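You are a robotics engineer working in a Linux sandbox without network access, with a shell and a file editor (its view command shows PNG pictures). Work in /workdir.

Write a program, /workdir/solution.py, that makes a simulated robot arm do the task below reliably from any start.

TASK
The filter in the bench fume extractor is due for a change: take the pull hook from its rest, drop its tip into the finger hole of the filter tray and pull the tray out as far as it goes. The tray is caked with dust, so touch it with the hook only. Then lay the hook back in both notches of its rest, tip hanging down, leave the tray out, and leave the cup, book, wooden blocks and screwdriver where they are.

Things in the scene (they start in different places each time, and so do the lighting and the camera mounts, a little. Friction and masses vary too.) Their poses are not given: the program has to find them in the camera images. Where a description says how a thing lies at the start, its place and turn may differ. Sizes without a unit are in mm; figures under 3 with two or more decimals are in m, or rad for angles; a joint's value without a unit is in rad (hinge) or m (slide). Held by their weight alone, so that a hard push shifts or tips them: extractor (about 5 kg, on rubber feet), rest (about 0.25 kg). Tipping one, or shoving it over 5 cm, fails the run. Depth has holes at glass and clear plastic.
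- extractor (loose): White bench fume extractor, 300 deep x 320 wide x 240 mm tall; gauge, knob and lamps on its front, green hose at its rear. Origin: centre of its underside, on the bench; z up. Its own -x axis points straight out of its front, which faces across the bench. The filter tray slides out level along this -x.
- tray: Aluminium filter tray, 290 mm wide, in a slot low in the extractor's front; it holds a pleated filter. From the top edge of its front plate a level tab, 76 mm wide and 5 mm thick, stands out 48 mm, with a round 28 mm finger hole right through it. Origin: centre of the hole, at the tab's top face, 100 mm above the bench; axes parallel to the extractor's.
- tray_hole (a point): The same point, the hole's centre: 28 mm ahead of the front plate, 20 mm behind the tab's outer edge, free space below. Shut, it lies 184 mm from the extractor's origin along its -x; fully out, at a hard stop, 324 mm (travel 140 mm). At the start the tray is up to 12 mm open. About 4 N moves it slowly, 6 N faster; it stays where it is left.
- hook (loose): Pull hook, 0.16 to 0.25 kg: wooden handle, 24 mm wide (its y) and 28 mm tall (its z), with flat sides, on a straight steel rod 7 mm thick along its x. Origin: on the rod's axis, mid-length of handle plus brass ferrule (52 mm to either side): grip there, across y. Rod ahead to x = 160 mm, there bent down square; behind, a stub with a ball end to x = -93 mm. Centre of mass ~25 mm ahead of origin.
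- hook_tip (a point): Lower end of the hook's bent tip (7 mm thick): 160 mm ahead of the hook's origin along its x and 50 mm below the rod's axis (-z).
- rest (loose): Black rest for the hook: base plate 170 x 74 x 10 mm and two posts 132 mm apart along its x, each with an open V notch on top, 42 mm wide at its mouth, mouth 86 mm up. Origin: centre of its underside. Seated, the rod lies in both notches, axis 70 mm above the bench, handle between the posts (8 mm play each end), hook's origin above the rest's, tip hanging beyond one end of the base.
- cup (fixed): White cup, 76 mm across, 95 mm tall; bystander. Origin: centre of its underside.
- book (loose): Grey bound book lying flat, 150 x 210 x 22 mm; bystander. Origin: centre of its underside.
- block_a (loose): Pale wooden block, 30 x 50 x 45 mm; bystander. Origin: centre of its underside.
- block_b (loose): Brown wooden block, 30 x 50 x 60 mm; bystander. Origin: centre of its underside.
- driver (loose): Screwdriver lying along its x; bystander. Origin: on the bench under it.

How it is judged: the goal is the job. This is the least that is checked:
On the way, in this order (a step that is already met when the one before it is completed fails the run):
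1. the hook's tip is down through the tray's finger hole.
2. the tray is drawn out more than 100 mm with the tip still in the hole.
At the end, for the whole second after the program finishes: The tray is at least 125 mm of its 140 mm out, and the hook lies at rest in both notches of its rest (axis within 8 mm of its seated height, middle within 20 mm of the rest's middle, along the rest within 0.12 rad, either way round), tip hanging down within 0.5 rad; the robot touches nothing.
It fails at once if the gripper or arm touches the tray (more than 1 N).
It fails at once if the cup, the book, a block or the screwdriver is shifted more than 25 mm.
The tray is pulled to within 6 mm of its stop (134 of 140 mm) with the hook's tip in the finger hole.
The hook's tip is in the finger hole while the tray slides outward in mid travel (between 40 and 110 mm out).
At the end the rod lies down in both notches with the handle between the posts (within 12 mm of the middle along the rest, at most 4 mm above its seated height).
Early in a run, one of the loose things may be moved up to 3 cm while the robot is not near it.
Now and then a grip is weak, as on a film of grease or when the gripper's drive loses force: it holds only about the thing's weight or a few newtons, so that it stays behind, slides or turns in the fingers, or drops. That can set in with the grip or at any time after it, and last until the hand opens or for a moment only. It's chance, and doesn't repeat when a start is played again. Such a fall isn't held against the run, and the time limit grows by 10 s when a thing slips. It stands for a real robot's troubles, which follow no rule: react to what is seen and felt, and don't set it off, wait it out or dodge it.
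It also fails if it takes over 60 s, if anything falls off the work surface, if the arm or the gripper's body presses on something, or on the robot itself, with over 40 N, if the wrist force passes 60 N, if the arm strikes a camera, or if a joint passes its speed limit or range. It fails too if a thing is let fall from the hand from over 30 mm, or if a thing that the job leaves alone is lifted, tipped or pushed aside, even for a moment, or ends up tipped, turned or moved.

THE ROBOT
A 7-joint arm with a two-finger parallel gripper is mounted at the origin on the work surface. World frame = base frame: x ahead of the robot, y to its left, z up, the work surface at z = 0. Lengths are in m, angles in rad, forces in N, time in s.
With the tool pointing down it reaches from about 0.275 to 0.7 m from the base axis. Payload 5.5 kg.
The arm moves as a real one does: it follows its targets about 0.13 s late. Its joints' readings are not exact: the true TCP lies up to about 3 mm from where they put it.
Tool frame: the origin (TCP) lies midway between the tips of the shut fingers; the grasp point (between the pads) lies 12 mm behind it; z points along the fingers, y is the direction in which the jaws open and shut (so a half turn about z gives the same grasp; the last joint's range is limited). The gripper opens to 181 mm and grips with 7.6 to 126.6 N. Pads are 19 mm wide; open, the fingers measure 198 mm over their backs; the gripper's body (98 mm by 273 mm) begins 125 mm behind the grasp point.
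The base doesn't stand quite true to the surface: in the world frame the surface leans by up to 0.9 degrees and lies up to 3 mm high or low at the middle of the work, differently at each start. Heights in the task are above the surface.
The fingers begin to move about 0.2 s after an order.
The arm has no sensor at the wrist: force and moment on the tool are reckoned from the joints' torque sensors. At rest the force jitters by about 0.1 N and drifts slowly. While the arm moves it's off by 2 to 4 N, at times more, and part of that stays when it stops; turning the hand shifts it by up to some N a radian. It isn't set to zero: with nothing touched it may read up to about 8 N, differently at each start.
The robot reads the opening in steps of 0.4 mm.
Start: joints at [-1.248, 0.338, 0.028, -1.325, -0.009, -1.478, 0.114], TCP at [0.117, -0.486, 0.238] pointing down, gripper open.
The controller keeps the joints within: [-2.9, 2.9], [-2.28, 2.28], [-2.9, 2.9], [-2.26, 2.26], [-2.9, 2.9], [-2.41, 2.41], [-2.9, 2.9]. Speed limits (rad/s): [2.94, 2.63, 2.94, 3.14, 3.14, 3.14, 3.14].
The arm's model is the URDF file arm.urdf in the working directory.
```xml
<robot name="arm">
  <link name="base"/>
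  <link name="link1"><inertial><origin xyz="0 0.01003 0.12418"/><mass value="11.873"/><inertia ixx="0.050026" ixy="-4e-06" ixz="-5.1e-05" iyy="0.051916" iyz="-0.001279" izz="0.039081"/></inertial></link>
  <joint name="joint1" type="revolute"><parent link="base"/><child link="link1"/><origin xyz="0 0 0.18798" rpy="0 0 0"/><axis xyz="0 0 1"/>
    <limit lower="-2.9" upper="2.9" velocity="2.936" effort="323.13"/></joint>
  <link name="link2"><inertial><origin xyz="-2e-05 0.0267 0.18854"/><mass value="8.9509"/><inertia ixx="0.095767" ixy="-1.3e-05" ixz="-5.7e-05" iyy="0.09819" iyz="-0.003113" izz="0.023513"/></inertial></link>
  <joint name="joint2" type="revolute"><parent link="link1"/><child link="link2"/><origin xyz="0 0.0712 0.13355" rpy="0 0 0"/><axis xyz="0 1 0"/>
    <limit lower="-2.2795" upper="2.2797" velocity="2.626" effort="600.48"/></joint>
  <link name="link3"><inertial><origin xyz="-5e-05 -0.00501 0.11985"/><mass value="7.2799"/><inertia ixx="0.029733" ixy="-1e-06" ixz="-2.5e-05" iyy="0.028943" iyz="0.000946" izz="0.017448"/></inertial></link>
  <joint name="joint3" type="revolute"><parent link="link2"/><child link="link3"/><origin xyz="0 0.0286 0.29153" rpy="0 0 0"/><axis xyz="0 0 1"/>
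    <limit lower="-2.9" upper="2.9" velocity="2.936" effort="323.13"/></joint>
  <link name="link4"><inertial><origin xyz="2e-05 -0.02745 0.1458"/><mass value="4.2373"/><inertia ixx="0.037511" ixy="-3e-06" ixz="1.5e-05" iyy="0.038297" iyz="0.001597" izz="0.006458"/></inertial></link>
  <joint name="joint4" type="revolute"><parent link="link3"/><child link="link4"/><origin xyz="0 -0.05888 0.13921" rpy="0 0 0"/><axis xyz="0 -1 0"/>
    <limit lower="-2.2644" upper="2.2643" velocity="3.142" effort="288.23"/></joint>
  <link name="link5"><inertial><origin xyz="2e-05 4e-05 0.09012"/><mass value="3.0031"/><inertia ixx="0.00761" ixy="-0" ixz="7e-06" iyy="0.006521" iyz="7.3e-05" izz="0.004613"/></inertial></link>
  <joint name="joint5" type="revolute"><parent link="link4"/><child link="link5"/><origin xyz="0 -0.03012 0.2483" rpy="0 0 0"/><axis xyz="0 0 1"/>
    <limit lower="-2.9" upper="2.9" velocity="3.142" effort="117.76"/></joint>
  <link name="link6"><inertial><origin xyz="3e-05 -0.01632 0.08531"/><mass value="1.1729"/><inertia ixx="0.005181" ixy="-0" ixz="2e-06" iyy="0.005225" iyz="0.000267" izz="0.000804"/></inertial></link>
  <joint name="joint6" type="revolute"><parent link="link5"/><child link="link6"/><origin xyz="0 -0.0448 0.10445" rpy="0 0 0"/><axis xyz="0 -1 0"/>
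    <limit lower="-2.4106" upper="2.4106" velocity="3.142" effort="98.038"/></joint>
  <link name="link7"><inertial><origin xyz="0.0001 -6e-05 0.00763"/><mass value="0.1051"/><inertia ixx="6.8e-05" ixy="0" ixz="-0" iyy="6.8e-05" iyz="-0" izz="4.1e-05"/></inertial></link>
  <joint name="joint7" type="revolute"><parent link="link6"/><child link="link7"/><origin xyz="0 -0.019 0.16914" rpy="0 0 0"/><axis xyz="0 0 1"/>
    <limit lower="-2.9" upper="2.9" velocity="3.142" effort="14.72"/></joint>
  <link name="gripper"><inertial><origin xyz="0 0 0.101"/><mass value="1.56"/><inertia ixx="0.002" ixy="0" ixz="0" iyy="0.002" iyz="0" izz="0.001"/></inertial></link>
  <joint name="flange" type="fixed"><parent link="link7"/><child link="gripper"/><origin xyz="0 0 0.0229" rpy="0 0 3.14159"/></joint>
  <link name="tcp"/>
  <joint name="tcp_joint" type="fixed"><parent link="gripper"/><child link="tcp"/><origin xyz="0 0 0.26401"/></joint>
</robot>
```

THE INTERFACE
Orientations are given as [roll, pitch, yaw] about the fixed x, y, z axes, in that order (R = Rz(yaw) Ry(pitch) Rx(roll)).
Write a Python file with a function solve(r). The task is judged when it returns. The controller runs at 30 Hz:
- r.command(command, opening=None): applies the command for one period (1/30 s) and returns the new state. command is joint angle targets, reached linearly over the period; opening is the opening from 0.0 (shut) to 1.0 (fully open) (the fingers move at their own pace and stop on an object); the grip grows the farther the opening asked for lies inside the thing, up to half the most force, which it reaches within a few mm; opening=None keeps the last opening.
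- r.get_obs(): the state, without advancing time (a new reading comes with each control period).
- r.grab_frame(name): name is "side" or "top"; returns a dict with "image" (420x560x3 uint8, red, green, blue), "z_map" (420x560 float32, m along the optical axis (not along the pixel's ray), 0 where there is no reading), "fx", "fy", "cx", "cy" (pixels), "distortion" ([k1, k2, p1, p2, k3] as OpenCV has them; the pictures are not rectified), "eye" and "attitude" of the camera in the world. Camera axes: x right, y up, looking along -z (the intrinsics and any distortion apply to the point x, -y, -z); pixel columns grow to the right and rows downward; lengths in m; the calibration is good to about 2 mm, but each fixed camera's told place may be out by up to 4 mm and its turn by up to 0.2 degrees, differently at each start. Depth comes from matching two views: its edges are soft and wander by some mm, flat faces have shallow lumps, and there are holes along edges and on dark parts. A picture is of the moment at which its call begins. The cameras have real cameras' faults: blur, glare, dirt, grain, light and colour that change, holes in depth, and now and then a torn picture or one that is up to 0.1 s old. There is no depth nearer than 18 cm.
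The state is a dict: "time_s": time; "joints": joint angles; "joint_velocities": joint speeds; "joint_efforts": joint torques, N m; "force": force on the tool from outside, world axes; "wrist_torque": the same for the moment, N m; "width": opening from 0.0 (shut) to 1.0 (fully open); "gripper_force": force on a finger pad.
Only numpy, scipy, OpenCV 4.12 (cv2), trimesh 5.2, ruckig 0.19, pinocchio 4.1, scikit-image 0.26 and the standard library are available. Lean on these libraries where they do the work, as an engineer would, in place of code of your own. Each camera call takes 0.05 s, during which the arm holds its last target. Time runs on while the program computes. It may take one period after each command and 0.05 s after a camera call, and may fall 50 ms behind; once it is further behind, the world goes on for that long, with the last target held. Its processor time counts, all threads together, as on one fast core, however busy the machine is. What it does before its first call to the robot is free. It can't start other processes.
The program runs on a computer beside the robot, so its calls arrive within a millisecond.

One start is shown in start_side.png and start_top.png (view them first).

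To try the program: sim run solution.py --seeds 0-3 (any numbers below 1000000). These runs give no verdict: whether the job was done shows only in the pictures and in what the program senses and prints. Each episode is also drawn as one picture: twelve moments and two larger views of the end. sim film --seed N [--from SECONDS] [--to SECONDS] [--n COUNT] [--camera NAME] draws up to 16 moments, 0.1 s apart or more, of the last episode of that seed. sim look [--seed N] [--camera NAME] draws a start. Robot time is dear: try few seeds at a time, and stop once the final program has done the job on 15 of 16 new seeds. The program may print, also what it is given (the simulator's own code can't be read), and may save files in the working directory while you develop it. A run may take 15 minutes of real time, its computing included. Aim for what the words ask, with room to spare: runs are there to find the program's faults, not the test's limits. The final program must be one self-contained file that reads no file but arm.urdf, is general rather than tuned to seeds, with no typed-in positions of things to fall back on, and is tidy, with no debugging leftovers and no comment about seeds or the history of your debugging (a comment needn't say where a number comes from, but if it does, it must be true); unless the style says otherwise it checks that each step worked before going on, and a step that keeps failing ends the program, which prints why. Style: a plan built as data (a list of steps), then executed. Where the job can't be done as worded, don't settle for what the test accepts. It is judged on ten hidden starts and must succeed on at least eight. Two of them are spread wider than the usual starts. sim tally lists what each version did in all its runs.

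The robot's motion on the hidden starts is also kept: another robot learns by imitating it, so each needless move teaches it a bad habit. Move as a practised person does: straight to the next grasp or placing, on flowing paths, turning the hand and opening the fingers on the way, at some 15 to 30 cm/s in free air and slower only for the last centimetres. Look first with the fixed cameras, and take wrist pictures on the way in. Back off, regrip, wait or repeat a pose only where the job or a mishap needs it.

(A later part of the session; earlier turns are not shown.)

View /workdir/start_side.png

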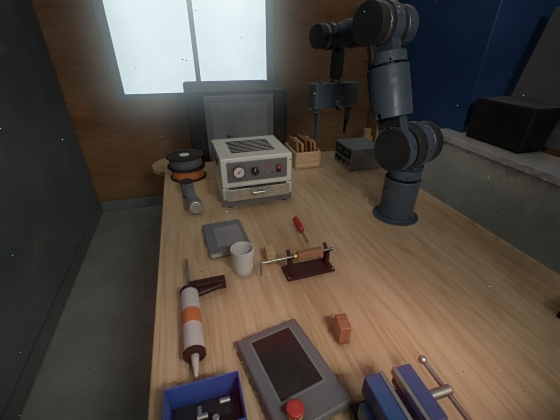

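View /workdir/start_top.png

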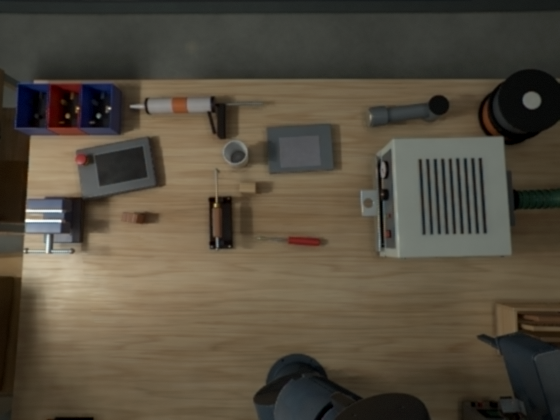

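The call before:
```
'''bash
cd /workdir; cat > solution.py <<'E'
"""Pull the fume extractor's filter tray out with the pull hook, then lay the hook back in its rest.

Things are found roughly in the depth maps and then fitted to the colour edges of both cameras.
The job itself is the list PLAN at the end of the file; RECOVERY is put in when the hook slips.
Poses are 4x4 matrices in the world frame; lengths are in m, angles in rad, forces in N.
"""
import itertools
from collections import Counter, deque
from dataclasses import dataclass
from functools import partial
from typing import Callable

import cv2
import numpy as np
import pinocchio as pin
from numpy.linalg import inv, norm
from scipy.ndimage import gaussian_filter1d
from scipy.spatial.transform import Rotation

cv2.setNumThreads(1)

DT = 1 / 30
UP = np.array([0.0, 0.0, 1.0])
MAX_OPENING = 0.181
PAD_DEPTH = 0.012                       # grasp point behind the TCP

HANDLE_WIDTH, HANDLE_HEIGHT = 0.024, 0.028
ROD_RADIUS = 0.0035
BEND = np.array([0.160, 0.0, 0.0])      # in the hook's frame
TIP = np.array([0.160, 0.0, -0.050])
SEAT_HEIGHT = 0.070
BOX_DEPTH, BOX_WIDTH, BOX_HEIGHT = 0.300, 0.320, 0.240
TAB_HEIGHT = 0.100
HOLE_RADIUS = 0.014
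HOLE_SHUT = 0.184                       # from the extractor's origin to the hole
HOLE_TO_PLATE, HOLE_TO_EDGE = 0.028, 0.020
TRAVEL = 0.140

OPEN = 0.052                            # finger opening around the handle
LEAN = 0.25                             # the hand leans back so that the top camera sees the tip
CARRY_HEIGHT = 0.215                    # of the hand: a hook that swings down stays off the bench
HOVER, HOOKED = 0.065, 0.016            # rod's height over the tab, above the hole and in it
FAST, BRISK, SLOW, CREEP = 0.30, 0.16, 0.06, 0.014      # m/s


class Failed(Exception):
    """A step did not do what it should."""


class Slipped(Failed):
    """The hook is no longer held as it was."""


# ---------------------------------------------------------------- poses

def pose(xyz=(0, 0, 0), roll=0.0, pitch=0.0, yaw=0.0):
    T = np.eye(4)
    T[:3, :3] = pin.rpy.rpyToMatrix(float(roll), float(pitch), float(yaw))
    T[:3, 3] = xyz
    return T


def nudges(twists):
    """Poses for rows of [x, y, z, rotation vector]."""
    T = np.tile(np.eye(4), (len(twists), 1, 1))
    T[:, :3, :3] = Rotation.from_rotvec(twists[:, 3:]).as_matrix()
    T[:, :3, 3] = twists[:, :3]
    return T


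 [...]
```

def search(score, start, spread, count=120, rounds=4, caution=0.0):
    """Cross-entropy search for the best pose; returns it and its rating.

    `spread` is per axis of the start's own frame; `caution` is the cost of straying that far.
    """
    rng = np.random.default_rng(0)
    first = np.array(spread, float)
    mean, spread = np.zeros(6), first
    for _ in range(rounds):
        twists = mean + spread * rng.standard_normal((count, 6))
        rating = score(start @ nudges(twists)) - caution * ((twists / (first + 1e-9)) ** 2).sum(1)
        elite = twists[np.argsort(rating)[-max(count // 10, 2):]]
        mean, spread = elite.mean(0), 0.8 * elite.std(0) + 0.2 * spread
    best = start @ nudges(mean[None])[0]
    return best, float(score(best)[0])


def fit(views, shape, near, spread, **effort):
    return search(scorer(views, shape, near), near, spread, **effort)


def fit_any(views, shape, guesses, wide, narrow, keep):
    """Try rough guesses against depth and colour, then fit the most promising to the edges too."""
    rough = [search(scorer(views, shape, T, edges=False), T, wide, count=50, rounds=2) for T in guesses]
    rough.sort(key=lambda found: -found[1])
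    return max((fit(views, shape, T, narrow, rounds=5) for T, _ in rough[:keep]), key=lambda found: found[1])


def fit_seated(views, near):
    """Poses of the hook and of the rest in which it lies, and their rating."""
    below = pose(-SEAT_HEIGHT * UP)
    hook_score, rest_score = scorer(views, hook_shape, near), scorer(views, rest_shape, near @ below)
    both, rating = search(lambda T: hook_score(T) + 0.5 * rest_score(T @ below), near, (0.005, 0.004, 0, 0, 0, 0.04))
    play = dict(spread=(0.003, 0, 0, 0, 0, 0), count=40, rounds=2)
    return search(hook_score, both, **play)[0], search(rest_score, both @ below, **play)[0], rating


def fit_bench(view):
    """Frame on the work surface, below the robot's base."""
    P = view.cloud(np.eye(4))[::13].astype(float)
    P = P[(P[:, 0] > 0.12) & (P[:, 0] < 0.8) & (np.abs(P[:, 1]) < 0.55) & (np.abs(P[:, 2]) < 0.03)]
    if len(P) < 200:
        raise Failed("the bench is not in sight")
    A, keep = np.c_[P[:, :2], np.ones(len(P))], np.ones(len(P), bool)
    for band in (0.015, 0.008, 0.006, 0.006, 0.006):
        a, b, c = plane = np.linalg.lstsq(A[keep], P[keep, 2], rcond=None)[0]
        keep = np.abs(A @ plane - P[:, 2]) < band
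    return pose((0, 0, c), roll=b, pitch=-a)


def tray_opening(side, extractor):
    """How far the tray is out, from the depth of its front plate; NaN if that is hidden."""
    x, y, z = side.cloud(extractor).T
    out = HOLE_TO_PLATE - HOLE_SHUT - x
    plate = (np.abs(y) < 0.13) & (np.abs(z - 0.07) < 0.014) & (out > -0.025) & (out < TRAVEL + 0.015)
    return np.median(out[plate]) if plate.sum() > 30 else np.nan


def reconcile(views, pairs):
    """The likeliest small moves of two cameras that make their sightings of the same points agree.

    A pair holds the point as each camera sees it and the axes on which the two can be compared.
    """
    doubt = np.tile([0.002] * 3 + [0.0018] * 3, 2)
    rows, gaps = [], []
    for a, b, axes in pairs:
        moves = [np.c_[np.eye(3), -pin.skew(p - view.pose[:3, 3])] for p, view in zip((a, b), views)]
        rows += list(np.c_[moves[0], -moves[1]][axes] * doubt)
        gaps += list((b - a)[axes])
    A = np.array(rows)
    twists = doubt * (A.T @ np.linalg.solve(A @ A.T + 0.0012 ** 2 * np.eye(len(A)), gaps))
    return [pose(view.pose[:3, 3]) @ move @ pose(-view.pose[:3, 3])
            for view, move in zip(views, nudges(twists.reshape(2, 6)))]


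class HeightMap:
    """Highest of the given points over each cell of the bench; NaN where there is none."""
    CELL = 0.005
    CORNER = np.array([0.1, -0.85])
    SHAPE = (160, 320)

    def __init__(self, points):
        points = points[(points[:, 2] > -0.03) & (points[:, 2] < BOX_HEIGHT + 0.04)]
        cells = np.rint((points[:, :2] - self.CORNER) / self.CELL).astype(int)
        inside = ((cells >= 0) & (cells < self.SHAPE)).all(1)
        top = np.full(self.SHAPE, -np.inf, np.float32)
        np.maximum.at(top, tuple(cells[inside].T), points[inside, 2])
        self.height = np.where(np.isfinite(top), top, np.nan)

    def band(self, low, high):
        return ((self.height > low) & (self.height < high)).astype(np.uint8)

    def points(self, mask):
        return np.c_[self.CORNER + self.CELL * np.argwhere(mask), self.height[mask > 0]]

    def sample(self, layer, centres, offsets, yaw):
        """A layer's values at offsets, turned by yaw, around each centre."""
        cells = (centres[:, None, :2] + offsets @ pose(yaw=yaw)[:2, :2].T - self.CORNER) / self.CELL
        return cv2.remap(layer.astype(np.float32), cells[..., ::-1].astype(np.float32), None, cv2.INTER_LINEAR)

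    def blobs(self, mask):
        """The points of each connected patch of the mask, the largest first."""
        _, labels, stats, _ = cv2.connectedComponentsWithStats(mask)
        return [self.points(labels == 1 + k) for k in np.argsort(-stats[1:, cv2.CC_STAT_AREA])[:6]]

    def find_seat(self):
        """Rough pose, up to a half turn, of a bar that lies between two posts at the seat's height."""
        solid = np.array([(x, y) for x in np.linspace(-0.066, 0.066, 12) for y in (-0.007, 0.007)]
                         + [(x, y) for x in (-0.066, 0.066) for y in (-0.022, -0.016, 0.016, 0.022)])
        free = np.array([(x, y) for x in (-0.1, -0.088, -0.045, -0.022, 0, 0.022, 0.045, 0.088, 0.1)
                         for y in (-0.024, 0.024)])
        band = self.band(SEAT_HEIGHT - 0.018, SEAT_HEIGHT + 0.03)
        sign = np.where(np.isnan(self.height), 0, 2.0 * band - 1)
        centres = self.points(cv2.erode(band, np.ones((2, 2))))
        yaws = np.arange(0, np.pi, 0.08)
        fits = np.array([self.sample(sign, centres, solid, yaw).mean(1) - self.sample(sign, centres, free, yaw).mean(1)
                         for yaw in yaws if len(centres)])
        if fits.max(initial=0) < 0.9:
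            raise Failed("no hook on a rest is in sight")
        turn, centre = np.unravel_index(fits.argmax(), fits.shape)
        return pose((*centres[centre, :2], SEAT_HEIGHT), yaw=yaws[turn])

    def find_extractor(self, toward):
        """Rough pose of the extractor, from its lid; its front is the side that faces the point `toward`."""
        lid = self.band(BOX_HEIGHT - 0.015, BOX_HEIGHT + 0.015)
        for operation in (cv2.MORPH_CLOSE, cv2.MORPH_OPEN):
            lid = cv2.morphologyEx(lid, operation, np.ones((5, 5)))
        blobs = self.blobs(lid)
        if not blobs or len(blobs[0]) * self.CELL ** 2 < 0.4 * BOX_DEPTH * BOX_WIDTH:
            raise Failed("no extractor is in sight")
        points = blobs[0][:, :2]
        centre, _, degrees = cv2.minAreaRect(points.astype(np.float32))
        turn = max((pose(yaw=np.radians(degrees + 90 * k)) for k in range(4)),
                   key=lambda T: T[:2, 0] @ (centre - toward[:2]))
        x, y = (points @ turn[:2, :2]).T
        return turn @ pose((np.percentile(x, 0.5) + BOX_DEPTH / 2, np.percentile(y, [1, 99]).mean(), 0))


class Scene:
    """What the cameras have found."""

    def __init__(self, robot):
        self.robot = robot
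        self.correction = {"top": np.eye(4), "side": np.eye(4)}     # to the cameras' told poses
        self.wood = {"top": None, "side": None}                     # the handle's hue in each camera
        self.bench = self.heights = self.rest = self.extractor = self.hole = None

    def view(self, name):
        return View(name, self.robot.grab_frame(name), self.correction[name], self.wood[name])

    def views(self):
        return [self.view("top"), self.view("side")]

    @property
    def seat(self):
        return self.rest @ pose(SEAT_HEIGHT * UP)

    @property
    def opening(self):
        return -HOLE_SHUT - (inv(self.extractor) @ self.hole)[0, 3]

    def hole_at(self, opening):
        return self.hole @ pose((self.opening - opening, 0, 0))

    def survey(self):
        """Find everything, bring the two cameras into agreement, and return the hook's pose."""
        views = top, side = self.views()
        benches = [fit_bench(view) for view in views]
        self.heights = HeightMap(np.vstack([view.cloud(bench) for view, bench in zip(views, benches)]))
        seat = self.heights.find_seat()
        box = self.heights.find_extractor(seat[:3, 3])
        seated = max(([fit_seated([view], bench @ T) for view, bench in zip(views, benches)]
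                      for T in (seat, seat @ pose(yaw=np.pi))), key=lambda fits: fits[0][2] + fits[1][2])
        self.extractor = benches[0] @ box
        self.find_tray([top], 0.006)

        side_box = benches[1] @ inv(benches[0]) @ self.extractor
        lid, _ = fit([side], lid_shape, side_box, (0.008, 0.006, 0, 0, 0, 0.005))
        side_hole = (-HOLE_SHUT - tray_opening(side, side_box), (inv(side_box) @ lid)[1, 3], TAB_HEIGHT)
        pairs = [(seated[0][0][:3, 3], seated[1][0][:3, 3], [0, 1]), (self.hole[:3, 3], apply(side_box, side_hole), [0, 1])]
        pairs = [pair for pair in pairs if norm(pair[0] - pair[1]) < 0.02]
        pairs += [(apply(benches[0], p), apply(benches[1], p), [2]) for p in ((0.2, 0, 0), (0.6, 0.4, 0), (0.6, -0.3, 0))]
        moves = reconcile(views, pairs)
        for view, move, (hook, _, _) in zip(views, moves, seated):
            look = view.look(hook_shape, hook)
            self.wood[view.name] = np.median(view.hue_at(hook, look.solid[:look.wooden])[0], axis=0)
            self.correction[view.name] = move @ self.correction[view.name]
        self.bench, self.extractor, self.hole = (moves[0] @ T for T in (benches[0], self.extractor, self.hole))
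        hook, self.rest = (blend(moves[0] @ seated[0][k], moves[1] @ seated[1][k]) for k in (0, 1))
        return hook

    def find_tray(self, tops, opening, doubt=0.006):
        """Fit the extractor and the finger hole anew, allowing for a shift of a few cm."""
        rough, _ = search(scorer(tops, lid_shape, self.extractor, edges=False), self.extractor, (0.018, 0.018, 0, 0, 0, 0.04))
        extractor, _ = fit(tops, lid_shape, rough, (0.004, 0.004, 0, 0, 0, 0.015))
        near = extractor @ pose((-HOLE_SHUT - opening, 0, TAB_HEIGHT))
        hole, _ = fit(tops, tab_shape, near, (doubt, 0.002, 0, 0, 0, 0), rounds=5)
        if scorer(tops, tab_shape, hole, edges=False)(hole)[0] < 0.2:
            raise Failed("the tray's tab is not in sight")
        self.extractor, self.hole = extractor, hole

    def follow_seated(self, side, hook):
        """The hook's pose in its rest, should the two have been moved; the rest's pose follows."""
        rough, _ = search(scorer([side], hook_shape, hook, edges=False), hook, (0.018, 0.018, 0, 0, 0, 0.08), count=200)
        moved, rest, rating = fit_seated([side], rough)
        if distance(moved, hook) < 0.004 or rating < fit_seated([side], hook)[2] - 0.05:
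            return hook
        self.rest = rest
        return moved

    def find_hook(self, views):
        """The hook's pose wherever it lies, or None."""
        handles = []
        for view in views:
            points = view.cloud(self.bench)
            pick = np.flatnonzero((points[:, 2] > 0.012) & (points[:, 2] < 0.16) & (norm(points[:, :2], axis=1) < 0.8))
            handles.append(points[pick[view.like_wood(hue(view.image.reshape(-1, 3)[pick])) > 0.5]])
        wood = HeightMap(np.vstack(handles))
        guesses = [self.seat @ pose(roll=roll) for roll in (-0.8, 0, 0.8)]
        for points in wood.blobs(cv2.morphologyEx(wood.band(0, 1), cv2.MORPH_CLOSE, np.ones((3, 3)))):
            points = points[np.isfinite(points[:, 2])]
            if len(points) < 15:
                continue
            centre = points.mean(0)
            along = np.linalg.svd((points - centre)[:, :2], full_matrices=False)[2][0]
            slope = np.polyfit((points - centre)[:, :2] @ along, points[:, 2], 1)[0]
            for sign, quarter in itertools.product((1, -1), range(4)):
                guesses.append(self.bench @ pose(centre - 0.011 * UP, quarter * np.pi / 2, -sign * np.arctan(slope),
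                                                 np.arctan2(*(sign * along)[::-1])) @ pose((0.007, 0, 0)))
        hook, _ = fit_any(views, hook_shape, guesses, (0.01, 0.004, 0.004, 0.2, 0.07, 0.07),
                          (0.004, 0.003, 0.003, 0.2, 0.03, 0.03), keep=8)
        hook, _ = fit(views, hook_shape, hook, (0.003, 0.002, 0.002, 0.15, 0.02, 0.02), count=200, rounds=5)
        return hook if max(scorer([view], hook_shape, hook, edges=False)(hook)[0] for view in views) > 0.4 else None

    def free_place(self, near):
        """The nearest level pose on the bench around which there is room to lay the hook down and grip it."""
        taken = cv2.medianBlur(self.heights.band(0.014, 1), 3)
        centres = np.array(list(itertools.product(np.arange(0.2, 0.6, 0.02), np.arange(-0.3, 0.55, 0.02), [0])))
        x, y, _ = apply(inv(self.extractor), centres).T
        off_tray = (x < -HOLE_SHUT - self.opening - 0.22) | (np.abs(y) > BOX_WIDTH / 2 + 0.18)
        centres = centres[off_tray & (np.abs(norm(centres, axis=1) - 0.46) < 0.12)]
        footprint = np.mgrid[-0.13:0.2:0.01, -0.07:0.071:0.01].reshape(2, -1).T
        yaws = heading(near) + np.linspace(-1.2, 1.2, 9)
        cost = np.array([self.heights.sample(taken, centres, footprint, yaw).sum(1) * 0.1
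                         + norm(centres[:, :2] - near[:2, 3], axis=1) + 0.1 * abs(yaw - heading(near)) for yaw in yaws])
        turn, centre = np.unravel_index(cost.argmin(), cost.shape)
        return self.bench @ pose(centres[centre], yaw=yaws[turn])


# ---------------------------------------------------------------- the arm

@dataclass
class Via:
    """A point of a path: the hand's pose, the speed on the way to it, and how widely its corner is cut."""
    pose: np.ndarray
    speed: float
    radius: float = 0.0


class Arm:
    """Moves the hand along smooth paths. The hand's frame lies between the pads, z towards the wrist, y along the jaws."""
    LEVER = 0.14            # m of path that one radian of turn counts for
    ACCELERATION = 0.8

    def __init__(self):
        self.model = pin.buildModelFromUrdf("arm.urdf")
        self.data = self.model.createData()
        self.tcp = self.model.getFrameId("tcp")
        self.flip = 0.0     # half turn between the tool's frame and the hand's, which grips the same
        self.robot = self.state = self.target = self.opening = None
        self.history = deque(maxlen=20)

    def connect(self, robot):
        self.robot, self.state = robot, robot.get_obs()
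        self.target = np.array(self.state["joints"])
        self.history.append(self.state)

    @property
    def tool_to_hand(self):
        return pose((0, 0, -PAD_DEPTH), roll=np.pi, yaw=self.flip)

    def tool(self, joints):
        pin.framesForwardKinematics(self.model, self.data, joints)
        return self.data.oMf[self.tcp].homogeneous

    @property
    def pose(self):
        return self.tool(np.array(self.robot.get_obs()["joints"])) @ self.tool_to_hand

    @property
    def aim(self):
        return self.tool(self.target) @ self.tool_to_hand

    @property
    def width(self):
        return self.state["width"] * MAX_OPENING

    def recent(self, key, count):
        return np.array([state[key] for state in self.history][-count:])

    def tick(self, joints=None):
        if joints is not None:
            self.target = joints
        self.state = self.robot.command(self.target, self.opening)
        self.history.append(self.state)

    def set_opening(self, width):
        self.opening = width / MAX_OPENING

    def wait_for(self, condition, seconds):
        for _ in range(round(seconds / DT)):
            if condition():
                break
            self.tick()
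        return condition()

    def settle(self):
        """Let the arm catch up with its target."""
        self.wait_for(lambda: np.abs(self.state["joint_velocities"]).max() < 0.02, 0.4)

    def wrist_angle(self, T, flip):
        """Roughly where the last joint stands with the hand at T."""
        return wrap(np.arctan2(T[1, 3], T[0, 3]) - heading(T) - flip)

    def path(self, vias):
        """Hand poses, one per period, through the vias with rounded corners and smooth speed."""
        nodes = np.array([np.r_[T[:3, 3], rpy(T)] for T in [self.aim] + [via.pose for via in vias]])
        bearing = np.arctan2(nodes[:, 1], nodes[:, 0]) - self.flip
        nodes[:, 5] = bearing - wrap(bearing - nodes[:, 5])         # turn the way the last joint can
        nodes[:, 3:] *= self.LEVER
        legs = np.diff(nodes, axis=0)
        points, limits = [nodes[:1]], [[0.0]]
        for via, corner, leg, speed in zip(vias, nodes[1:], [*legs[1:], 0 * legs[0]], [v.speed for v in vias[1:]] + [0]):
            start = points[-1][-1]
            back = (start - corner) * min(via.radius / (norm(start - corner) + 1e-9), 1)
            points.append(np.linspace(start, corner + back, 80)[1:])
            limits.append(np.full(79, via.speed))
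            if via.radius:
                t = np.linspace(0, 1, 40)[1:, None]
                points.append(corner + (1 - t) ** 2 * back + t ** 2 * leg * min(via.radius / (norm(leg) + 1e-9), 0.7))
                limits.append(np.linspace(via.speed, speed, 39))
        points, speed = np.vstack(points), np.concatenate(limits)
        keep = np.r_[True, norm(np.diff(points, axis=0), axis=1) > 1e-7]
        points, speed = points[keep], speed[keep]
        if len(points) < 3:
            return []
        steps = norm(np.diff(points, axis=0), axis=1)
        bend = norm(np.diff(np.diff(points, axis=0) / steps[:, None], axis=0), axis=1) / (steps[1:] + steps[:-1]) * 2
        speed[1:-1] = np.minimum(speed[1:-1], np.maximum(np.sqrt(self.ACCELERATION / (bend + 1e-9)), 0.03))
        speed[-1] = 0
        gain = 2 * self.ACCELERATION * np.r_[0, np.cumsum(steps)]
        starting = np.minimum.accumulate(speed ** 2 - gain) + gain
        stopping = np.minimum.accumulate((speed ** 2 + gain)[::-1])[::-1] - gain
        speed = np.sqrt(np.minimum(starting, stopping).clip(0))
        times = np.r_[0, np.cumsum(2 * steps / (speed[1:] + speed[:-1]))]
        ticks = np.arange(-DT, times[-1] + 3 * DT, DT)
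        smooth = gaussian_filter1d([np.interp(ticks, times, c) for c in points.T], 1.2, mode="nearest", radius=2)
        return [pose(p[:3], *p[3:] / self.LEVER) for p in smooth.T[1:]]

    def joint_path(self, vias):
        """Joint targets, one per period; None if the path leaves the arm's reach."""
        joints, hand_to_tool = [self.target], inv(self.tool_to_hand)
        for T in self.path(vias):
            goal, q = T @ hand_to_tool, joints[-1]
            for drift in ((0, 0, -0.03 * q[2], 0, 0, 0, 0), np.zeros(7), np.zeros(7)):      # keeps the elbow up
                J = pin.computeFrameJacobian(self.model, self.data, q, self.tcp, pin.LOCAL_WORLD_ALIGNED)
                now = self.tool(q)
                error = np.r_[goal[:3, 3] - now[:3, 3], pin.log3(goal[:3, :3] @ now[:3, :3].T)]
                q = q + drift + J.T @ np.linalg.solve(J @ J.T + 1e-5 * np.eye(6), error - J @ drift)
            if norm(error) > 0.002 or (np.abs(q) > self.model.upperPositionLimit - 0.03).any():
                return None
            periods = np.abs((q - joints[-1]) / (0.7 * DT * self.model.velocityLimit)).max()
            joints += list(np.linspace(joints[-1], q, int(periods) + 2)[1:])
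        return np.array(joints)

    def reaches(self, T):
        return self.joint_path([Via(T, FAST)]) is not None

    def move(self, vias, contact=None, watch=None):
        """Follow a path. Stops dead, and returns True, once `contact()` holds; brakes if `watch()` raises."""
        joints = self.joint_path(vias)
        if joints is None:
            raise Failed("the path leaves the arm's reach")
        for k in range(1, len(joints)):
            self.tick(joints[k])
            if contact and contact():
                self.tick(np.array(self.state["joints"]))
                return True
            try:
                if watch:
                    watch()
            except Failed:
                for at in k + np.cumsum(np.linspace(1, 0, 7)[1:-1]):
                    self.tick(np.array([np.interp(at, np.arange(len(joints)), column) for column in joints.T]))
                self.settle()
                raise
        return False

    def feeler(self, direction, limit):
        """Test for a force along a direction that exceeds the present one by the limit."""
        base = self.recent("force", 3).mean(0)
        return lambda: (self.recent("force", 2).mean(0) - base) @ direction > limit

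    def jolt(self, direction, limit):
        """Whether the force along a direction has risen by the limit within the last half second."""
        force = self.recent("force", 16) @ direction
        return force[-1] - np.median(force) > limit


# ---------------------------------------------------------------- the job

def once(condition, action):
    """A watcher that does the action the first time the condition holds."""
    pending = [action]

    def watch():
        if pending and condition():
            pending.pop()()
    return watch


class Job:
    """The steps, and what they hand on to each other."""

    def __init__(self, robot, arm):
        self.arm, self.scene = arm, Scene(robot)
        self.hook = None        # where the hook lies, or was last picked up
        self.held = None        # the hook's pose in the hand, leaving out its roll; None with the hand empty
        self.roll = 0.0         # the hook's roll in the hand: none, unless it was picked up off its side
        self.grasp = None       # the hook's pose, leaving out that roll, once the jaws have squared it
        self.slips = 0          # times it has moved in the fingers during this grip
        self.tray_out = False

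    # -- where the hook is

    def hand_for(self, hook):
        return hook @ inv(self.held)

    def via(self, hook, speed, radius=0.0):
        return Via(self.hand_for(hook), speed, radius)

    def hooked_pose(self, hole, height=HOOKED):
        """The hook's pose with its tip in line with the hole and its rod at a height above the tab."""
        return hole @ pose(height * UP - BEND)

    def in_hole(self, hook):
        bend, tip = apply(inv(self.scene.hole) @ hook, [BEND, TIP])
        if not tip[2] < 0 < bend[2] + 0.005:
            return False
        return norm((tip + (bend - tip) * tip[2] / (tip[2] - bend[2]))[:2]) < HOLE_RADIUS + 0.008

    def in_rest(self, hook):
        off = inv(self.scene.seat) @ hook
        return (np.abs(off[:3, 3]) < (0.011, 0.007, 0.006)).all() and abs(off[0, 0]) > np.cos(0.08)

    def check_grip(self):
        if self.arm.width < HANDLE_WIDTH - 0.004:
            raise Slipped("the handle has left the fingers")
        if self.arm.recent("gripper_force", 5).max() < 25:
            raise Slipped("the grip has gone weak")

    def carry(self, vias, contact=None, *watchers):
        """Move with the hook in the hand, minding the grip."""
        def watch():
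            for watcher in (self.check_grip, *watchers):
                watcher()
        return self.arm.move(vias, contact, watch)

    def see_held_hook(self, *cameras):
        """Look at the hook in the hand; returns its pose in the hand, and the views."""
        hand = self.arm.pose
        views = [self.scene.view(name) for name in cameras]
        shape = partial(hook_shape, roll=self.roll)
        narrow = (0.004, 0.003, 0.003, 0, 0.03, 0.006)
        seen, rating = fit(views, shape, hand @ self.held, narrow, caution=0.02)
        guesses = [hand @ pose(pitch=pitch) @ pose((0.015, 0, -0.004)) for pitch in np.arange(-0.2, 2.1, 0.16)]
        other, other_rating = fit_any(views, shape, guesses, (0.028, 0.001, 0.006, 0, 0.07, 0), narrow, keep=2)
        return inv(hand) @ (other if other_rating > rating + 0.08 else seen), views

    def update_held(self, seen, exact=False):
        """Take over a slide or turn in the fingers; returns whether there was one. The jaws leave no other freedom."""
        off = inv(self.held) @ seen
        slipped = abs(pitch_of(off)) > 0.06 or norm(off[::2, 3][:2]) > 0.008
        if slipped or exact:
            self.held = pose(seen[:3, 3] * (1, 0, 1), pitch=pitch_of(seen))
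        if slipped:
            self.slips += 1
            x, _, z = inv(self.held)[:3, 3]
            if self.slips > 1 or abs(pitch_of(self.held) - LEAN) > 0.35 or abs(x) > 0.03 or abs(z) > 0.015:
                raise Slipped("the hook has moved in the fingers")
        return slipped

    # -- the plan's steps

    def survey(self):
        self.hook = self.scene.survey()

    def plan_grasp(self):
        """The hand's pose for gripping the hook where it lies."""
        arm, bench = self.arm, self.scene.bench
        roll, pitch, yaw = rpy(self.hook)
        self.roll = 0.0 if abs(roll) < 1.15 else np.pi / 2 * round(roll / (np.pi / 2))
        lean = np.clip(LEAN, pitch, pitch + 0.45)
        lift = max(0.0, 0.020 - (inv(bench) @ self.hook)[2, 3])         # keeps the fingertips off the bench
        for limit in (0.7, 0.5, 0.3):
            self.grasp = pose(self.hook[:3, 3], np.clip(wrap(roll - self.roll), -limit, limit), pitch, yaw)
            hand = self.grasp @ pose(lift * UP, pitch=-lean)
            stations = (hand, self.scene.seat, self.hooked_pose(self.scene.hole))
            arm.flip = min((0.0, np.pi), key=lambda flip: max(abs(arm.wrist_angle(T, flip)) for T in stations))
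            if abs(roll) < 0.3 or arm.reaches(hand):
                break
        return hand

    def reach_for_hook(self):
        arm, scene = self.arm, self.scene
        hand = self.plan_grasp()
        arm.set_opening(OPEN)
        far = distance(arm.aim, hand) > 0.3
        seated = self.in_rest(self.hook)

        def approach(hand):
            return [Via(hand @ pose(0.035 * UP), BRISK if seated else 0.1), Via(hand, 0.08 if seated else 0.03)]

        def look_again():
            hook = scene.follow_seated(scene.view("side"), self.hook)
            if hook is not self.hook:
                self.hook = hook
                raise Failed("the hook has been moved")

        vias = [Via(hand @ pose(0.13 * UP), FAST, 0.06), Via(hand @ pose(0.075 * UP), 0.1), *approach(hand)]
        if far:     # over the top of the extractor's corner
            vias.insert(0, Via(at_height(blend(arm.aim, hand, 0.3), BOX_HEIGHT + 0.06), FAST, 0.25))
        try:
            bumped = arm.move(vias, lambda: arm.jolt(UP, 10),
                              once(lambda: far and seated and distance(arm.aim, hand) < 0.085, look_again))
        except Failed:
            hand = self.plan_grasp()
            bumped = arm.move([Via(hand @ pose(0.05 * UP), BRISK, 0.012), *approach(hand)], lambda: arm.jolt(UP, 10))
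        if bumped:
            raise Slipped("the fingers met something on the way to the handle")

    def grip_hook(self):
        arm, scene = self.arm, self.scene
        arm.tick()
        arm.set_opening(0.0)
        arm.tick()
        if not self.tray_out and self.in_rest(self.hook):
            scene.find_tray([scene.view("top"), scene.view("top")], scene.opening)
        firm = arm.wait_for(lambda: arm.recent("gripper_force", 2).min() > 40, 0.7)
        seen = inv(arm.pose) @ self.grasp
        self.held, self.slips = pose(seen[:3, 3] * (1, 0, 1), pitch=pitch_of(seen)), 0
        if not firm or not HANDLE_WIDTH - 0.003 < arm.width < HANDLE_HEIGHT + 0.004:
            self.held = None
            raise Slipped("the fingers have no firm hold of the handle")

    def lift_off(self):
        """The first vias of a carry from where the hook lay, and a watcher that sees whether it came along."""
        start = self.arm.aim @ self.held
        if distance(start, self.grasp) > 0.01:
            return [self.via(raised(start, max(0.005, 0.17 - start[2, 3])), BRISK, 0.03)], lambda: None

        def look():
            if self.update_held(self.see_held_hook("side")[0]):
                raise Slipped("the hook did not come along as it was gripped")

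        vias = [self.via(raised(start, 0.032), 0.09), self.via(at_height(start, CARRY_HEIGHT - 0.01), FAST, 0.08)]
        return vias, once(lambda: self.arm.aim[2, 3] > (start @ inv(self.held))[2, 3] + 0.03, look)

    def carry_to_hole(self):
        arm, scene = self.arm, self.scene
        hook = arm.aim @ self.held
        hover = self.hooked_pose(scene.hole, HOVER)
        if distance(hook, hover) < 0.07 and not self.in_hole(hook):
            self.carry([self.via(at_height(hook, hover[2, 3]), 0.1, 0.01), self.via(hover, SLOW)])
        else:
            vias, watcher = self.lift_off()
            vias += [self.via(at_height(hover @ pose((-0.06, 0, 0)), CARRY_HEIGHT - 0.01), FAST, 0.07), self.via(hover, BRISK)]
            if self.carry(vias, lambda: arm.jolt(-hover[:3, 0], 12), watcher):
                raise Slipped("the hook ran into something")
        arm.settle()

    def drop_tip_in(self):
        arm, scene = self.arm, self.scene
        seen, views = self.see_held_hook("top", "side")
        slipped = self.update_held(seen)
        try:
            before = scene.extractor, scene.hole
            scene.find_tray(views[:1], scene.opening)
            if distance(before[1], scene.hole) < 0.008:
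                scene.extractor, scene.hole = before
        except Failed:
            pass        # the hand hides the tab: the earlier sighting stands
        hook = arm.pose @ seen
        error = (apply(hook, TIP) - apply(arm.pose @ self.held, TIP)) * (1, 1, 0)
        hooked = pose(-error) @ self.hooked_pose(scene.hole)
        above = raised(hooked, HOVER - HOOKED - 0.005)
        vias = [self.via(above, 0.1 if slipped else SLOW, 0.004), self.via(raised(hooked, 0.024), 0.04), self.via(hooked, 0.08)]
        if apply(inv(scene.hole) @ hook, TIP)[2] < 0.004:       # the tip has sunk: bring it round the tab's edge
            clear = pose(-0.04 * hooked[:3, 0])
            vias = [Via(clear @ arm.aim, 0.1, 0.01), self.via(clear @ raised(above, 0.01), BRISK, 0.015), *vias]
        pushed = arm.feeler(UP, 4.5)

        def on_tab():
            return abs(apply(inv(scene.hole) @ arm.pose @ self.held, TIP)[2] + 0.003) < 0.008 and pushed()

        if self.carry(vias, on_tab):
            self.carry([self.via(raised(hooked, HOVER - HOOKED), 0.1)])
            raise Failed("the tip landed on the tab")

    def level_hook(self):
        """Raise the handle of a hook that hangs in the hole."""
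        start, hooked = self.arm.aim @ self.held, self.hooked_pose(self.scene.hole)
        self.carry([self.via(raised(blend(start, hooked), 0.004), 0.1, 0.02), self.via(hooked, 0.1)])

    def pull_tray(self):
        arm, scene = self.arm, self.scene
        start, opening = arm.aim, scene.opening
        outward = -scene.extractor[:3, 0]
        play = HOLE_RADIUS - ROD_RADIUS
        stroke = TRAVEL - opening + play

        def pulled():
            return (arm.pose[:3, 3] - start[:3, 3]) @ outward

        def look():
            expected = opening + pulled() - play
            seen = tray_opening(scene.view("side"), scene.extractor)
            if seen < expected - 0.018:
                scene.hole = scene.hole_at(seen)
                raise Slipped("the tray is not following the hand")

        vias = [Via(pose(way * outward) @ start, speed) for way, speed in
                ((min(0.014, stroke - 0.012), 0.05), (stroke - 0.011, 0.1), (stroke + 0.018, CREEP))]
        looks = [once(lambda way=way: pulled() > way, look) for way in (0.042, 0.09)]
        try:
            stopped = self.carry(vias, lambda: arm.jolt(-outward, 5 if pulled() > max(stroke - 0.015, 0.02) else 15), *looks)
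        finally:
            if scene.opening == opening or np.isclose(scene.opening, opening):
                scene.hole = scene.hole_at(np.clip(opening + pulled() - play, opening, TRAVEL))
        seen = tray_opening(scene.view("side"), scene.extractor)
        if np.isfinite(seen):
            scene.hole = scene.hole_at(seen)
        self.tray_out = scene.opening > TRAVEL - (0.010 if stopped else 0.003)
        if not self.tray_out:
            raise Slipped(f"the tray is only {1000 * scene.opening:.0f} mm out")

    def seat_pose(self):
        """Where to put the hook in the rest; one that is on its side is turned as far upright as the hand can."""
        for limit in (0.75, 0.6, 0.45):
            seat = self.scene.seat @ pose(roll=-np.clip(self.roll, -limit, limit))
            if not self.roll or self.arm.reaches(self.hand_for(at_height(seat, CARRY_HEIGHT))):
                break
        return seat

    def carry_to_rest(self):
        arm, scene = self.arm, self.scene
        hook, seat = arm.aim @ self.held, self.seat_pose()
        watcher = None
        if self.in_hole(hook):
            eased = hook @ pose((0.006, 0, 0))
            vias = [self.via(eased, SLOW, 0.005), self.via(raised(eased, 0.04), BRISK),
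                    self.via(at_height(eased, CARRY_HEIGHT - 0.015), FAST, 0.04)]
        else:
            vias, watcher = self.lift_off()
        over = at_height(seat, CARRY_HEIGHT - 0.03)
        self.carry([*vias, self.via(at_height(seat, CARRY_HEIGHT), FAST, 0.028), self.via(over, 0.1)], None, *filter(None, [watcher]))

    def seat_hook(self):
        arm = self.arm
        arm.settle()
        self.update_held(self.see_held_hook("side")[0], exact=True)
        seat = self.seat_pose()
        vias = [self.via(raised(seat, 0.07), 0.25, 0.03), self.via(raised(seat, 0.025), BRISK),
                self.via(raised(seat, 0.008), SLOW), self.via(raised(seat, 0.0015), CREEP)]

        def height():
            return (arm.pose @ self.held)[2, 3] - seat[2, 3]

        if self.carry(vias, lambda: height() < 0.05 and arm.jolt(UP, 6)) and height() > 0.009:
            self.carry([self.via(raised(seat, 0.06), BRISK)])
            raise Failed("the hook met the rest too early")

    def let_go(self):
        arm = self.arm
        width = arm.width
        arm.set_opening(OPEN)
        arm.wait_for(lambda: arm.width > min(width + 0.012, OPEN - 0.002), 1.0)
        self.held = None
        arm.move([Via(arm.aim @ pose(0.085 * UP), 0.2)])

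    def check_seated(self):
        scene = self.scene
        self.arm.settle()
        views = scene.views()
        self.hook, _ = fit(views, hook_shape, scene.seat, (0.004, 0.003, 0.002, 0.2, 0.02, 0.02), rounds=5)
        there = scorer(views[1:], hook_shape, self.hook, edges=False)(self.hook)[0] > 0.4
        if not (there and self.in_rest(self.hook) and abs(rpy(self.hook)[0]) < 0.35):
            raise Slipped("the hook is not lying in both notches with its tip down")
        if not self.tray_out:
            raise Slipped("the tray is still to be pulled")

    # -- the recovery's steps

    def put_hook_down(self):
        """Give a badly held hook something to lie on, so that it can be gripped anew."""
        arm, scene = self.arm, self.scene
        arm.settle()
        if arm.width < 0.003:
            return
        hook = self.look_at_slipped_hook()
        near_rest = inv(scene.seat) @ hook
        if self.in_hole(hook):
            edge = scene.hole @ pose((-HOLE_TO_EDGE, 0, ROD_RADIUS))
            grip = pose(apply(inv(hook), edge[:3, 3]) * (-1, 0, 0))
            self.lower_through([edge @ pose(pitch=pitch) @ grip for pitch in np.linspace(0, -0.41, 5)])
        elif (np.abs(near_rest[:3, 3]) < (0.03, 0.012, 0.05)).all() and abs(pitch_of(near_rest)) < 0.7:
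            place = scene.seat @ pose((np.clip(near_rest[0, 3], -0.004, 0.004), 0, 0.003))
            self.lower_through([raised(place, 0.015), place])
        else:
            self.lay_on_bench(hook)

    def look_at_slipped_hook(self):
        seen, _ = self.see_held_hook("top", "side")
        self.held = pose(seen[:3, 3] * (1, 0, 1), pitch=pitch_of(seen))
        return self.arm.pose @ self.held

    def lower_through(self, hooks, most_lean=0.7):
        """Lead the hook through poses, letting it turn in the fingers where the hand can lean no farther."""
        arm = self.arm
        floor = apply(self.scene.bench, arm.aim[:3, 3] * (1, 1, 0))[2] + 0.022
        for lean in (most_lean, 0.4, 0.0):
            vias = []
            for hand in map(self.hand_for, hooks):
                hand = pose(hand[:3, 3], 0, np.clip(pitch_of(pose(yaw=-heading(hand)) @ hand), -lean, 0.2), heading(hand))
                vias.append(Via(at_height(hand, max(hand[2, 3], floor)), 0.09, 0.02))
            vias[-1] = Via(vias[-1].pose, 0.03)
            if arm.joint_path(vias) is not None:
                break
        arm.move(vias, arm.feeler(UP, 20))

    def lay_on_bench(self, hook):
        """Take the hook to a free place, stand it on its tip there, and lower the handle about the tip."""
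        arm, scene = self.arm, self.scene
        place = scene.free_place(hook)
        drop = arm.aim[2, 3] - apply(hook, [BEND, TIP])[:, 2].min()
        away = pose(-0.05 * pose(yaw=heading(hook))[:3, 0]) @ arm.aim
        height = max(arm.aim[2, 3], drop + 0.1)
        for lean in np.minimum((0.9, 0.6, 0.3), max(pitch_of(self.held), 0.0)):
            over = at_height(place @ pose((0.06, 0, 0), pitch=-lean), height)
            vias = [Via(away, BRISK, 0.02), Via(at_height(away, height), BRISK, 0.04), Via(over, 0.2)]
            if arm.joint_path(vias) is not None:
                break
        arm.move(vias)
        arm.settle()
        if arm.width < 0.003:
            return
        hook = self.look_at_slipped_hook()
        gap = apply(inv(scene.bench) @ hook, [BEND, TIP])[:, 2].min()
        arm.move([Via(raised(arm.aim, 0.012 - gap), 0.12), Via(raised(arm.aim, -0.004 - gap), CREEP)], lambda: arm.jolt(UP, 5))
        hook = raised(hook, -gap)
        foot = pose(apply(hook, TIP), yaw=heading(hook))
        arc = [foot @ pose(pitch=pitch) @ pose(-TIP) for pitch in np.linspace(pitch_of(inv(foot) @ hook), -0.13, 8)[1:]]
        self.lower_through([at_height(T, min(T[2, 3], hook[2, 3])) for T in arc], lean)

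    def find_hook(self):
        arm, scene = self.arm, self.scene
        hook = scene.find_hook(scene.views())
        if hook is None:        # the arm is in the cameras' way
            bearing = np.arctan2(arm.aim[1, 3], arm.aim[0, 3])
            turn = 0.8 if bearing < 0.25 else -0.8
            aside = pose(yaw=bearing + turn) @ pose((0.36, 0, BOX_HEIGHT + 0.08), yaw=heading(arm.aim) - bearing)
            arm.move([Via(at_height(arm.aim, aside[2, 3]), FAST, 0.08), Via(aside, FAST)])
            hook = scene.find_hook(scene.views())
        if hook is None:
            raise Slipped("the hook is not in sight")
        self.hook = hook
        if self.in_rest(hook):
            scene.rest = fit([scene.view("side")], rest_shape, scene.rest, (0.004, 0.004, 0, 0, 0, 0.02))[0]


# ---------------------------------------------------------------- the plan

@dataclass
class Step:
    name: str
    action: Callable
    needed: Callable = lambda job: True
    tries: int = 4


def to_pull(job):
    return not job.tray_out and not job.roll


def hangs_in_hole(job):
    return job.in_hole(job.hook)


PLAN = [
    Step("survey the bench", Job.survey, lambda job: job.hook is None),
    Step("reach for the hook", Job.reach_for_hook),
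    Step("grip the hook", Job.grip_hook),
    Step("level the hook", Job.level_hook, hangs_in_hole),
    Step("carry the hook to the hole", Job.carry_to_hole, lambda job: to_pull(job) and not hangs_in_hole(job)),
    Step("drop the tip in", Job.drop_tip_in, lambda job: to_pull(job) and not hangs_in_hole(job)),
    Step("pull the tray out", Job.pull_tray, to_pull),
    Step("carry the hook to the rest", Job.carry_to_rest),
    Step("seat the hook", Job.seat_hook),
    Step("let go", Job.let_go),
    Step("check the hook", Job.check_seated),
]

RECOVERY = [
    Step("put the hook down", Job.put_hook_down, lambda job: job.held is not None),
    Step("let go", Job.let_go, lambda job: job.held is not None or job.arm.width < OPEN - 0.005),
    Step("find the hook", Job.find_hook),
]


def execute(job, plan):
    """Run the steps in turn. A failed step is tried again; after a slip the plan starts over from the hook's new place."""
    queue, failures = deque(plan), Counter()
    while queue:
        step = queue.popleft()
        try:
            if step.needed(job):
                step.action(job)
        except Failed as why:
            failures[step.name] += 1
            print(f"{job.arm.state['time_s']:.1f} s, {step.name}: {why}")
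            if failures[step.name] >= step.tries:
                print(f"Giving up: '{step.name}' keeps failing.")
                return
            if isinstance(why, Slipped):
                queue = deque(RECOVERY + plan)
            else:
                queue.appendleft(step)
    print("Done: the tray is out and the hook is back in its rest.")


def solve(r):
    arm = Arm()
    arm.connect(r)
    execute(Job(r, arm), PLAN)
E
cat > harness.py <<'E'

_solve=solve
import copy as _c
_LOG=dict(states=[],frames=[],marks=[],fits=[]);_J={}
def _wrapstep(st):
    a=st.action
    def f(job):
        _J['job']=job;_J['step']=st.name;_J['t0']=job.arm.state['time_s']
        _LOG['marks'].append((st.name[:9],job.arm.state['time_s'],len(_LOG['frames']))); return a(job)
    st.action=f
for _s in PLAN+RECOVERY:_wrapstep(_s)
def _d6(A,B): D=inv(A)@B; return np.round(np.r_[D[:3,3],pin.log3(D[:3,:3])]*1e3,1).tolist()
_see=Job.see_held_hook
def _see2(s,*c):
    hand=s.arm.pose;held=s.held;seen,v=_see(s,*c)
    print(f"  {s.arm.state['time_s']:.2f} seen {c}",_d6(held,seen),[round(float(scorer([w],partial(hook_shape,roll=s.roll),hand@seen,edges=False)(hand@seen)[0]),2) for w in v])
    _LOG['fits'].append(('held',len(_LOG['frames'])-len(c),len(c),hand@seen@pose(roll=s.roll),hand@held@pose(roll=s.roll),hand,s.roll));return seen,v
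Job.see_held_hook=_see2
_fh=Scene.find_hook
def _fh2(s,v):
    h=_fh(s,v);print('  find',None if h is None else (h[:3,3].round(3),rpy(h).round(2),[round(float(scorer([w],hook_shape,h,edges=False)(h)[0]),2) for w in v]))
    _LOG['fits'].append(('find',len(_LOG['frames'])-2,2,s.seat if h is None else h,s.seat,None,0));return h
Scene.find_hook=_fh2
_ft=Scene.find_tray
def _ft2(s,*a,**k):
    b=s.hole;_ft(s,*a,**k)
    if b is not None:print('  tray moved',_d6(b,s.hole),'open',round(s.opening*1e3,1))
Scene.find_tray=_ft2
_to=tray_opening
def tray_opening(*a):
    x=_to(*a);print('  opening',round(x*1e3,1));return x
class _R:
    def __init__(s,r): s.r=r
    def get_obs(s): return s.r.get_obs()
    def command(s,q,o=None):
        if 'fault' in globals(): o=fault(o)
        st=s.r.command(q,o); _LOG['states'].append(dict(st,q=np.array(q),o=o))
        if 'sense' in globals(): st=sense(st)
        return st
    def grab_frame(s,n):
        st=s.r.get_obs(); f=s.r.grab_frame(n); _LOG['frames'].append((n,f,st)); return f
def solve(r):
    import pickle
    try: _solve(_R(r))
    finally:
        e=_LOG['frames'][0][1]['eye']; key=int(abs(e[0])*1e6)%100000;j=_J['job'];sc=j.scene
        _LOG['scene']={k:v for k,v in vars(sc).items() if k not in('robot','heights')}
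        _LOG['fits'].append(('end',len(_LOG['frames'])-2,2,j.hook,sc.seat,None,0))
        g=np.array([s['gripper_force'] for s in _LOG['states']]);w=np.array([s['width'] for s in _LOG['states']])*181
        weak=[round(s['time_s'],2) for s,a,b in zip(_LOG['states'],g,w) if a<40 and 23<b<24.5 and s['o']==0]
        print('log',key,'end',_d6(sc.seat,j.hook),'weak',weak[:1],len(weak)); pickle.dump(_LOG,open(f'/workdir/logs/{key}.pkl','wb'))
E
cat > an.py <<'E'
exec(open('solution.py').read())
import pickle,sys
np.set_printoptions(precision=1,suppress=True,linewidth=200)
def draw(v,items,c,box,k=4):
    u,w,_=v.project(c,np.zeros((1,3)));x0,y0=int(u[0,0])-box//2,int(w[0,0])-box//2
    im=cv2.warpAffine(v.image[...,::-1].copy(),np.array([[k,0,-k*x0],[0,k,-k*y0]],float),(box*k,box*k),flags=cv2.INTER_CUBIC)
    for o,Ti,col in items:
        e=np.array(v.look(o,Ti).edges);u,w,_=v.project(Ti,e.mean(1))
        for a,b in zip(u[0],w[0]): cv2.circle(im,(round((a-x0)*k),round((b-y0)*k)),1,col,-1)
    return im
def d6(A,B): D=inv(A)@B; return np.r_[D[:3,3],pin.log3(D[:3,:3])]*1e3
def mk(L,i):
    n,f,st=L['frames'][i];return View(n,f,L['scene']['correction'][n],L['scene']['wood'][n])
arm=Arm()
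E
cat > fits.py <<'E'
exec(open('an.py').read())
ims=[]
for k in sys.argv[1:]:
    L=pickle.load(open(f'logs/{k}.pkl','rb'))
    for tag,i,n,T,E,*_ in L['fits']:
        for j in range(i,i+n):
            im=draw(mk(L,j),[(hook_shape,E,(0,0,255)),(hook_shape,T,(0,255,0))],T@pose((.04,0,0)),105,3);cv2.putText(im,f"{k} {tag} {L['frames'][j][2]['time_s']:.1f}",(5,15),0,.5,(0,255,255));ims.append(im)
while len(ims)%6: ims.append(ims[0]*0)
cv2.imwrite('b.png',np.vstack([np.hstack(ims[i:i+6]) for i in range(0,len(ims),6)]))
E
sed -i "1s/.*/exec(open('solution.py').read())/; s/arm.forward(q)\[:3,3\]/(arm.tool(q)@arm.tool_to_hand)[:3,3]/" plot.py
cat solution.py harness.py > dev.py; sim run dev.py --seeds 0-3
```

```text
seed 0: ran (18.81 s, 0.17 s of it while the program computed)
  peaks (forces smoothed over 0.04 s; joint_speed as a share of its limit): {'wrist_N': 10.99, 'joint_speed': 0.39}
  printed:
      opening 9.5
      tray moved [15.5, 5.7, 0.0, -0.0, 0.0, 4.2] open 9.3
      5.44 seen ('side',) [-0.1, -0.8, -2.5, -0.0, -3.7, -1.1] [0.75]
      7.96 seen ('top', 'side') [-1.1, -0.1, -3.6, 0.0, 15.1, 0.8] [0.35, 0.75]
      tray moved [1.0, 0.2, 0.0, 0.0, -0.0, -3.9] open 8.6
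      opening 42.1
      opening 87.3
      opening 139.1
      14.62 seen ('side',) [-0.1, -0.7, -1.7, 0.0, -1.0, 0.4] [0.75]
    Done: the tray is out and the hook is back in its rest.
    log 28957 end [2.0, 2.3, -2.6, 85.4, -30.2, 19.3] weak [] 0
seed 1: stopped at 14.92 s: the force at the wrist passed 60 N (14.92 s, 0.21 s of it while the program computed)
  peaks (forces smoothed over 0.04 s; joint_speed as a share of its limit): {'wrist_N': 63.94, 'joint_speed': 0.36}
  printed:
      opening 0.5
      tray moved [14.4, 24.9, -0.0, 0.0, -0.0, 2.1] open 3.3
      5.87 seen ('side',) [-4.6, -0.3, -5.2, 0.0, 18.4, -7.3] [0.81]
      8.38 seen ('top', 'side') [0.6, -1.4, -2.2, 0.0, -0.2, -2.0] [0.34, 0.58]
      tray moved [0.4, -0.6, 0.0, 0.0, -0.0, -4.2] open 3.2
      opening 39.6
      opening 46.3
    11.3 s, pull the tray out: the tray is not following the hand
      11.28 seen ('top', 'side') [-1.6, 0.3, -2.3, -0.0, -6.1, 0.7] [0.52, 0.56]
      13.18 seen ('top', 'side') [0.0, -2.8, -1.2, 0.0, 5.1, 0.8] [0.52, 0.64]
    log 45602 end [-1.9, -0.0, 0.0, -0.0, -0.0, -0.0] weak [] 0
seed 2: ran (17.99 s, 0.12 s of it while the program computed)
  peaks (forces smoothed over 0.04 s; joint_speed as a share of its limit): {'wrist_N': 11.02, 'joint_speed': 0.49}
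  printed:
      opening 10.5
      tray moved [-12.7, 12.0, 0.0, -0.0, 0.0, 6.1] open 8.8
      5.34 seen ('side',) [2.2, 0.8, -2.9, -0.0, 0.6, -1.4] [0.82]
      7.56 seen ('top', 'side') [-2.6, 1.6, -3.8, -0.0, 4.2, -1.2] [0.39, 0.54]
      tray moved [6.0, 0.2, 0.0, 0.0, -0.0, -7.7] open 2.5
      opening 41.9
      opening 88.6
      opening 142.2
      13.78 seen ('side',) [1.9, 1.2, -2.9, 0.0, -9.9, -1.9] [0.78]
    Done: the tray is out and the hook is back in its rest.
    log 23311 end [1.7, 3.5, -1.0, -27.5, -8.9, 19.6] weak [] 0
seed 3: ran (19.22 s, 0.12 s of it while the program computed)
  peaks (forces smoothed over 0.04 s; joint_speed as a share of its limit): {'wrist_N': 11.01, 'joint_speed': 0.53}
  printed:
      opening 3.8
      tray moved [8.8, 22.3, 0.0, 0.0, -0.0, 1.0] open 0.9
      5.44 seen ('side',) [-0.4, 0.2, -2.6, 0.0, -3.5, -1.3] [0.85]
      7.72 seen ('top', 'side') [-2.5, 0.7, -6.4, 0.3, 40.2, 10.6] [0.38, 0.59]
      tray moved [0.4, 0.0, -0.0, 0.0, -0.0, 0.6] open 0.1
      opening 32.3
      opening 80.4
      opening 138.8
      15.01 seen ('side',) [1.8, -0.7, -2.0, -0.0, -7.5, -0.7] [0.79]
    Done: the tray is out and the hook is back in its rest.
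    log 37082 end [-3.1, 3.0, -1.0, 1.7, -14.2, 10.6] weak [] 0
seed 0 drawn, picture: /workdir/pics/film_20_0.png
seed 1 drawn, picture: /workdir/pics/film_20_1.png
seed 2 drawn, picture: /workdir/pics/film_20_2.png
seed 3 drawn, picture: /workdir/pics/film_20_3.png
4 run
```

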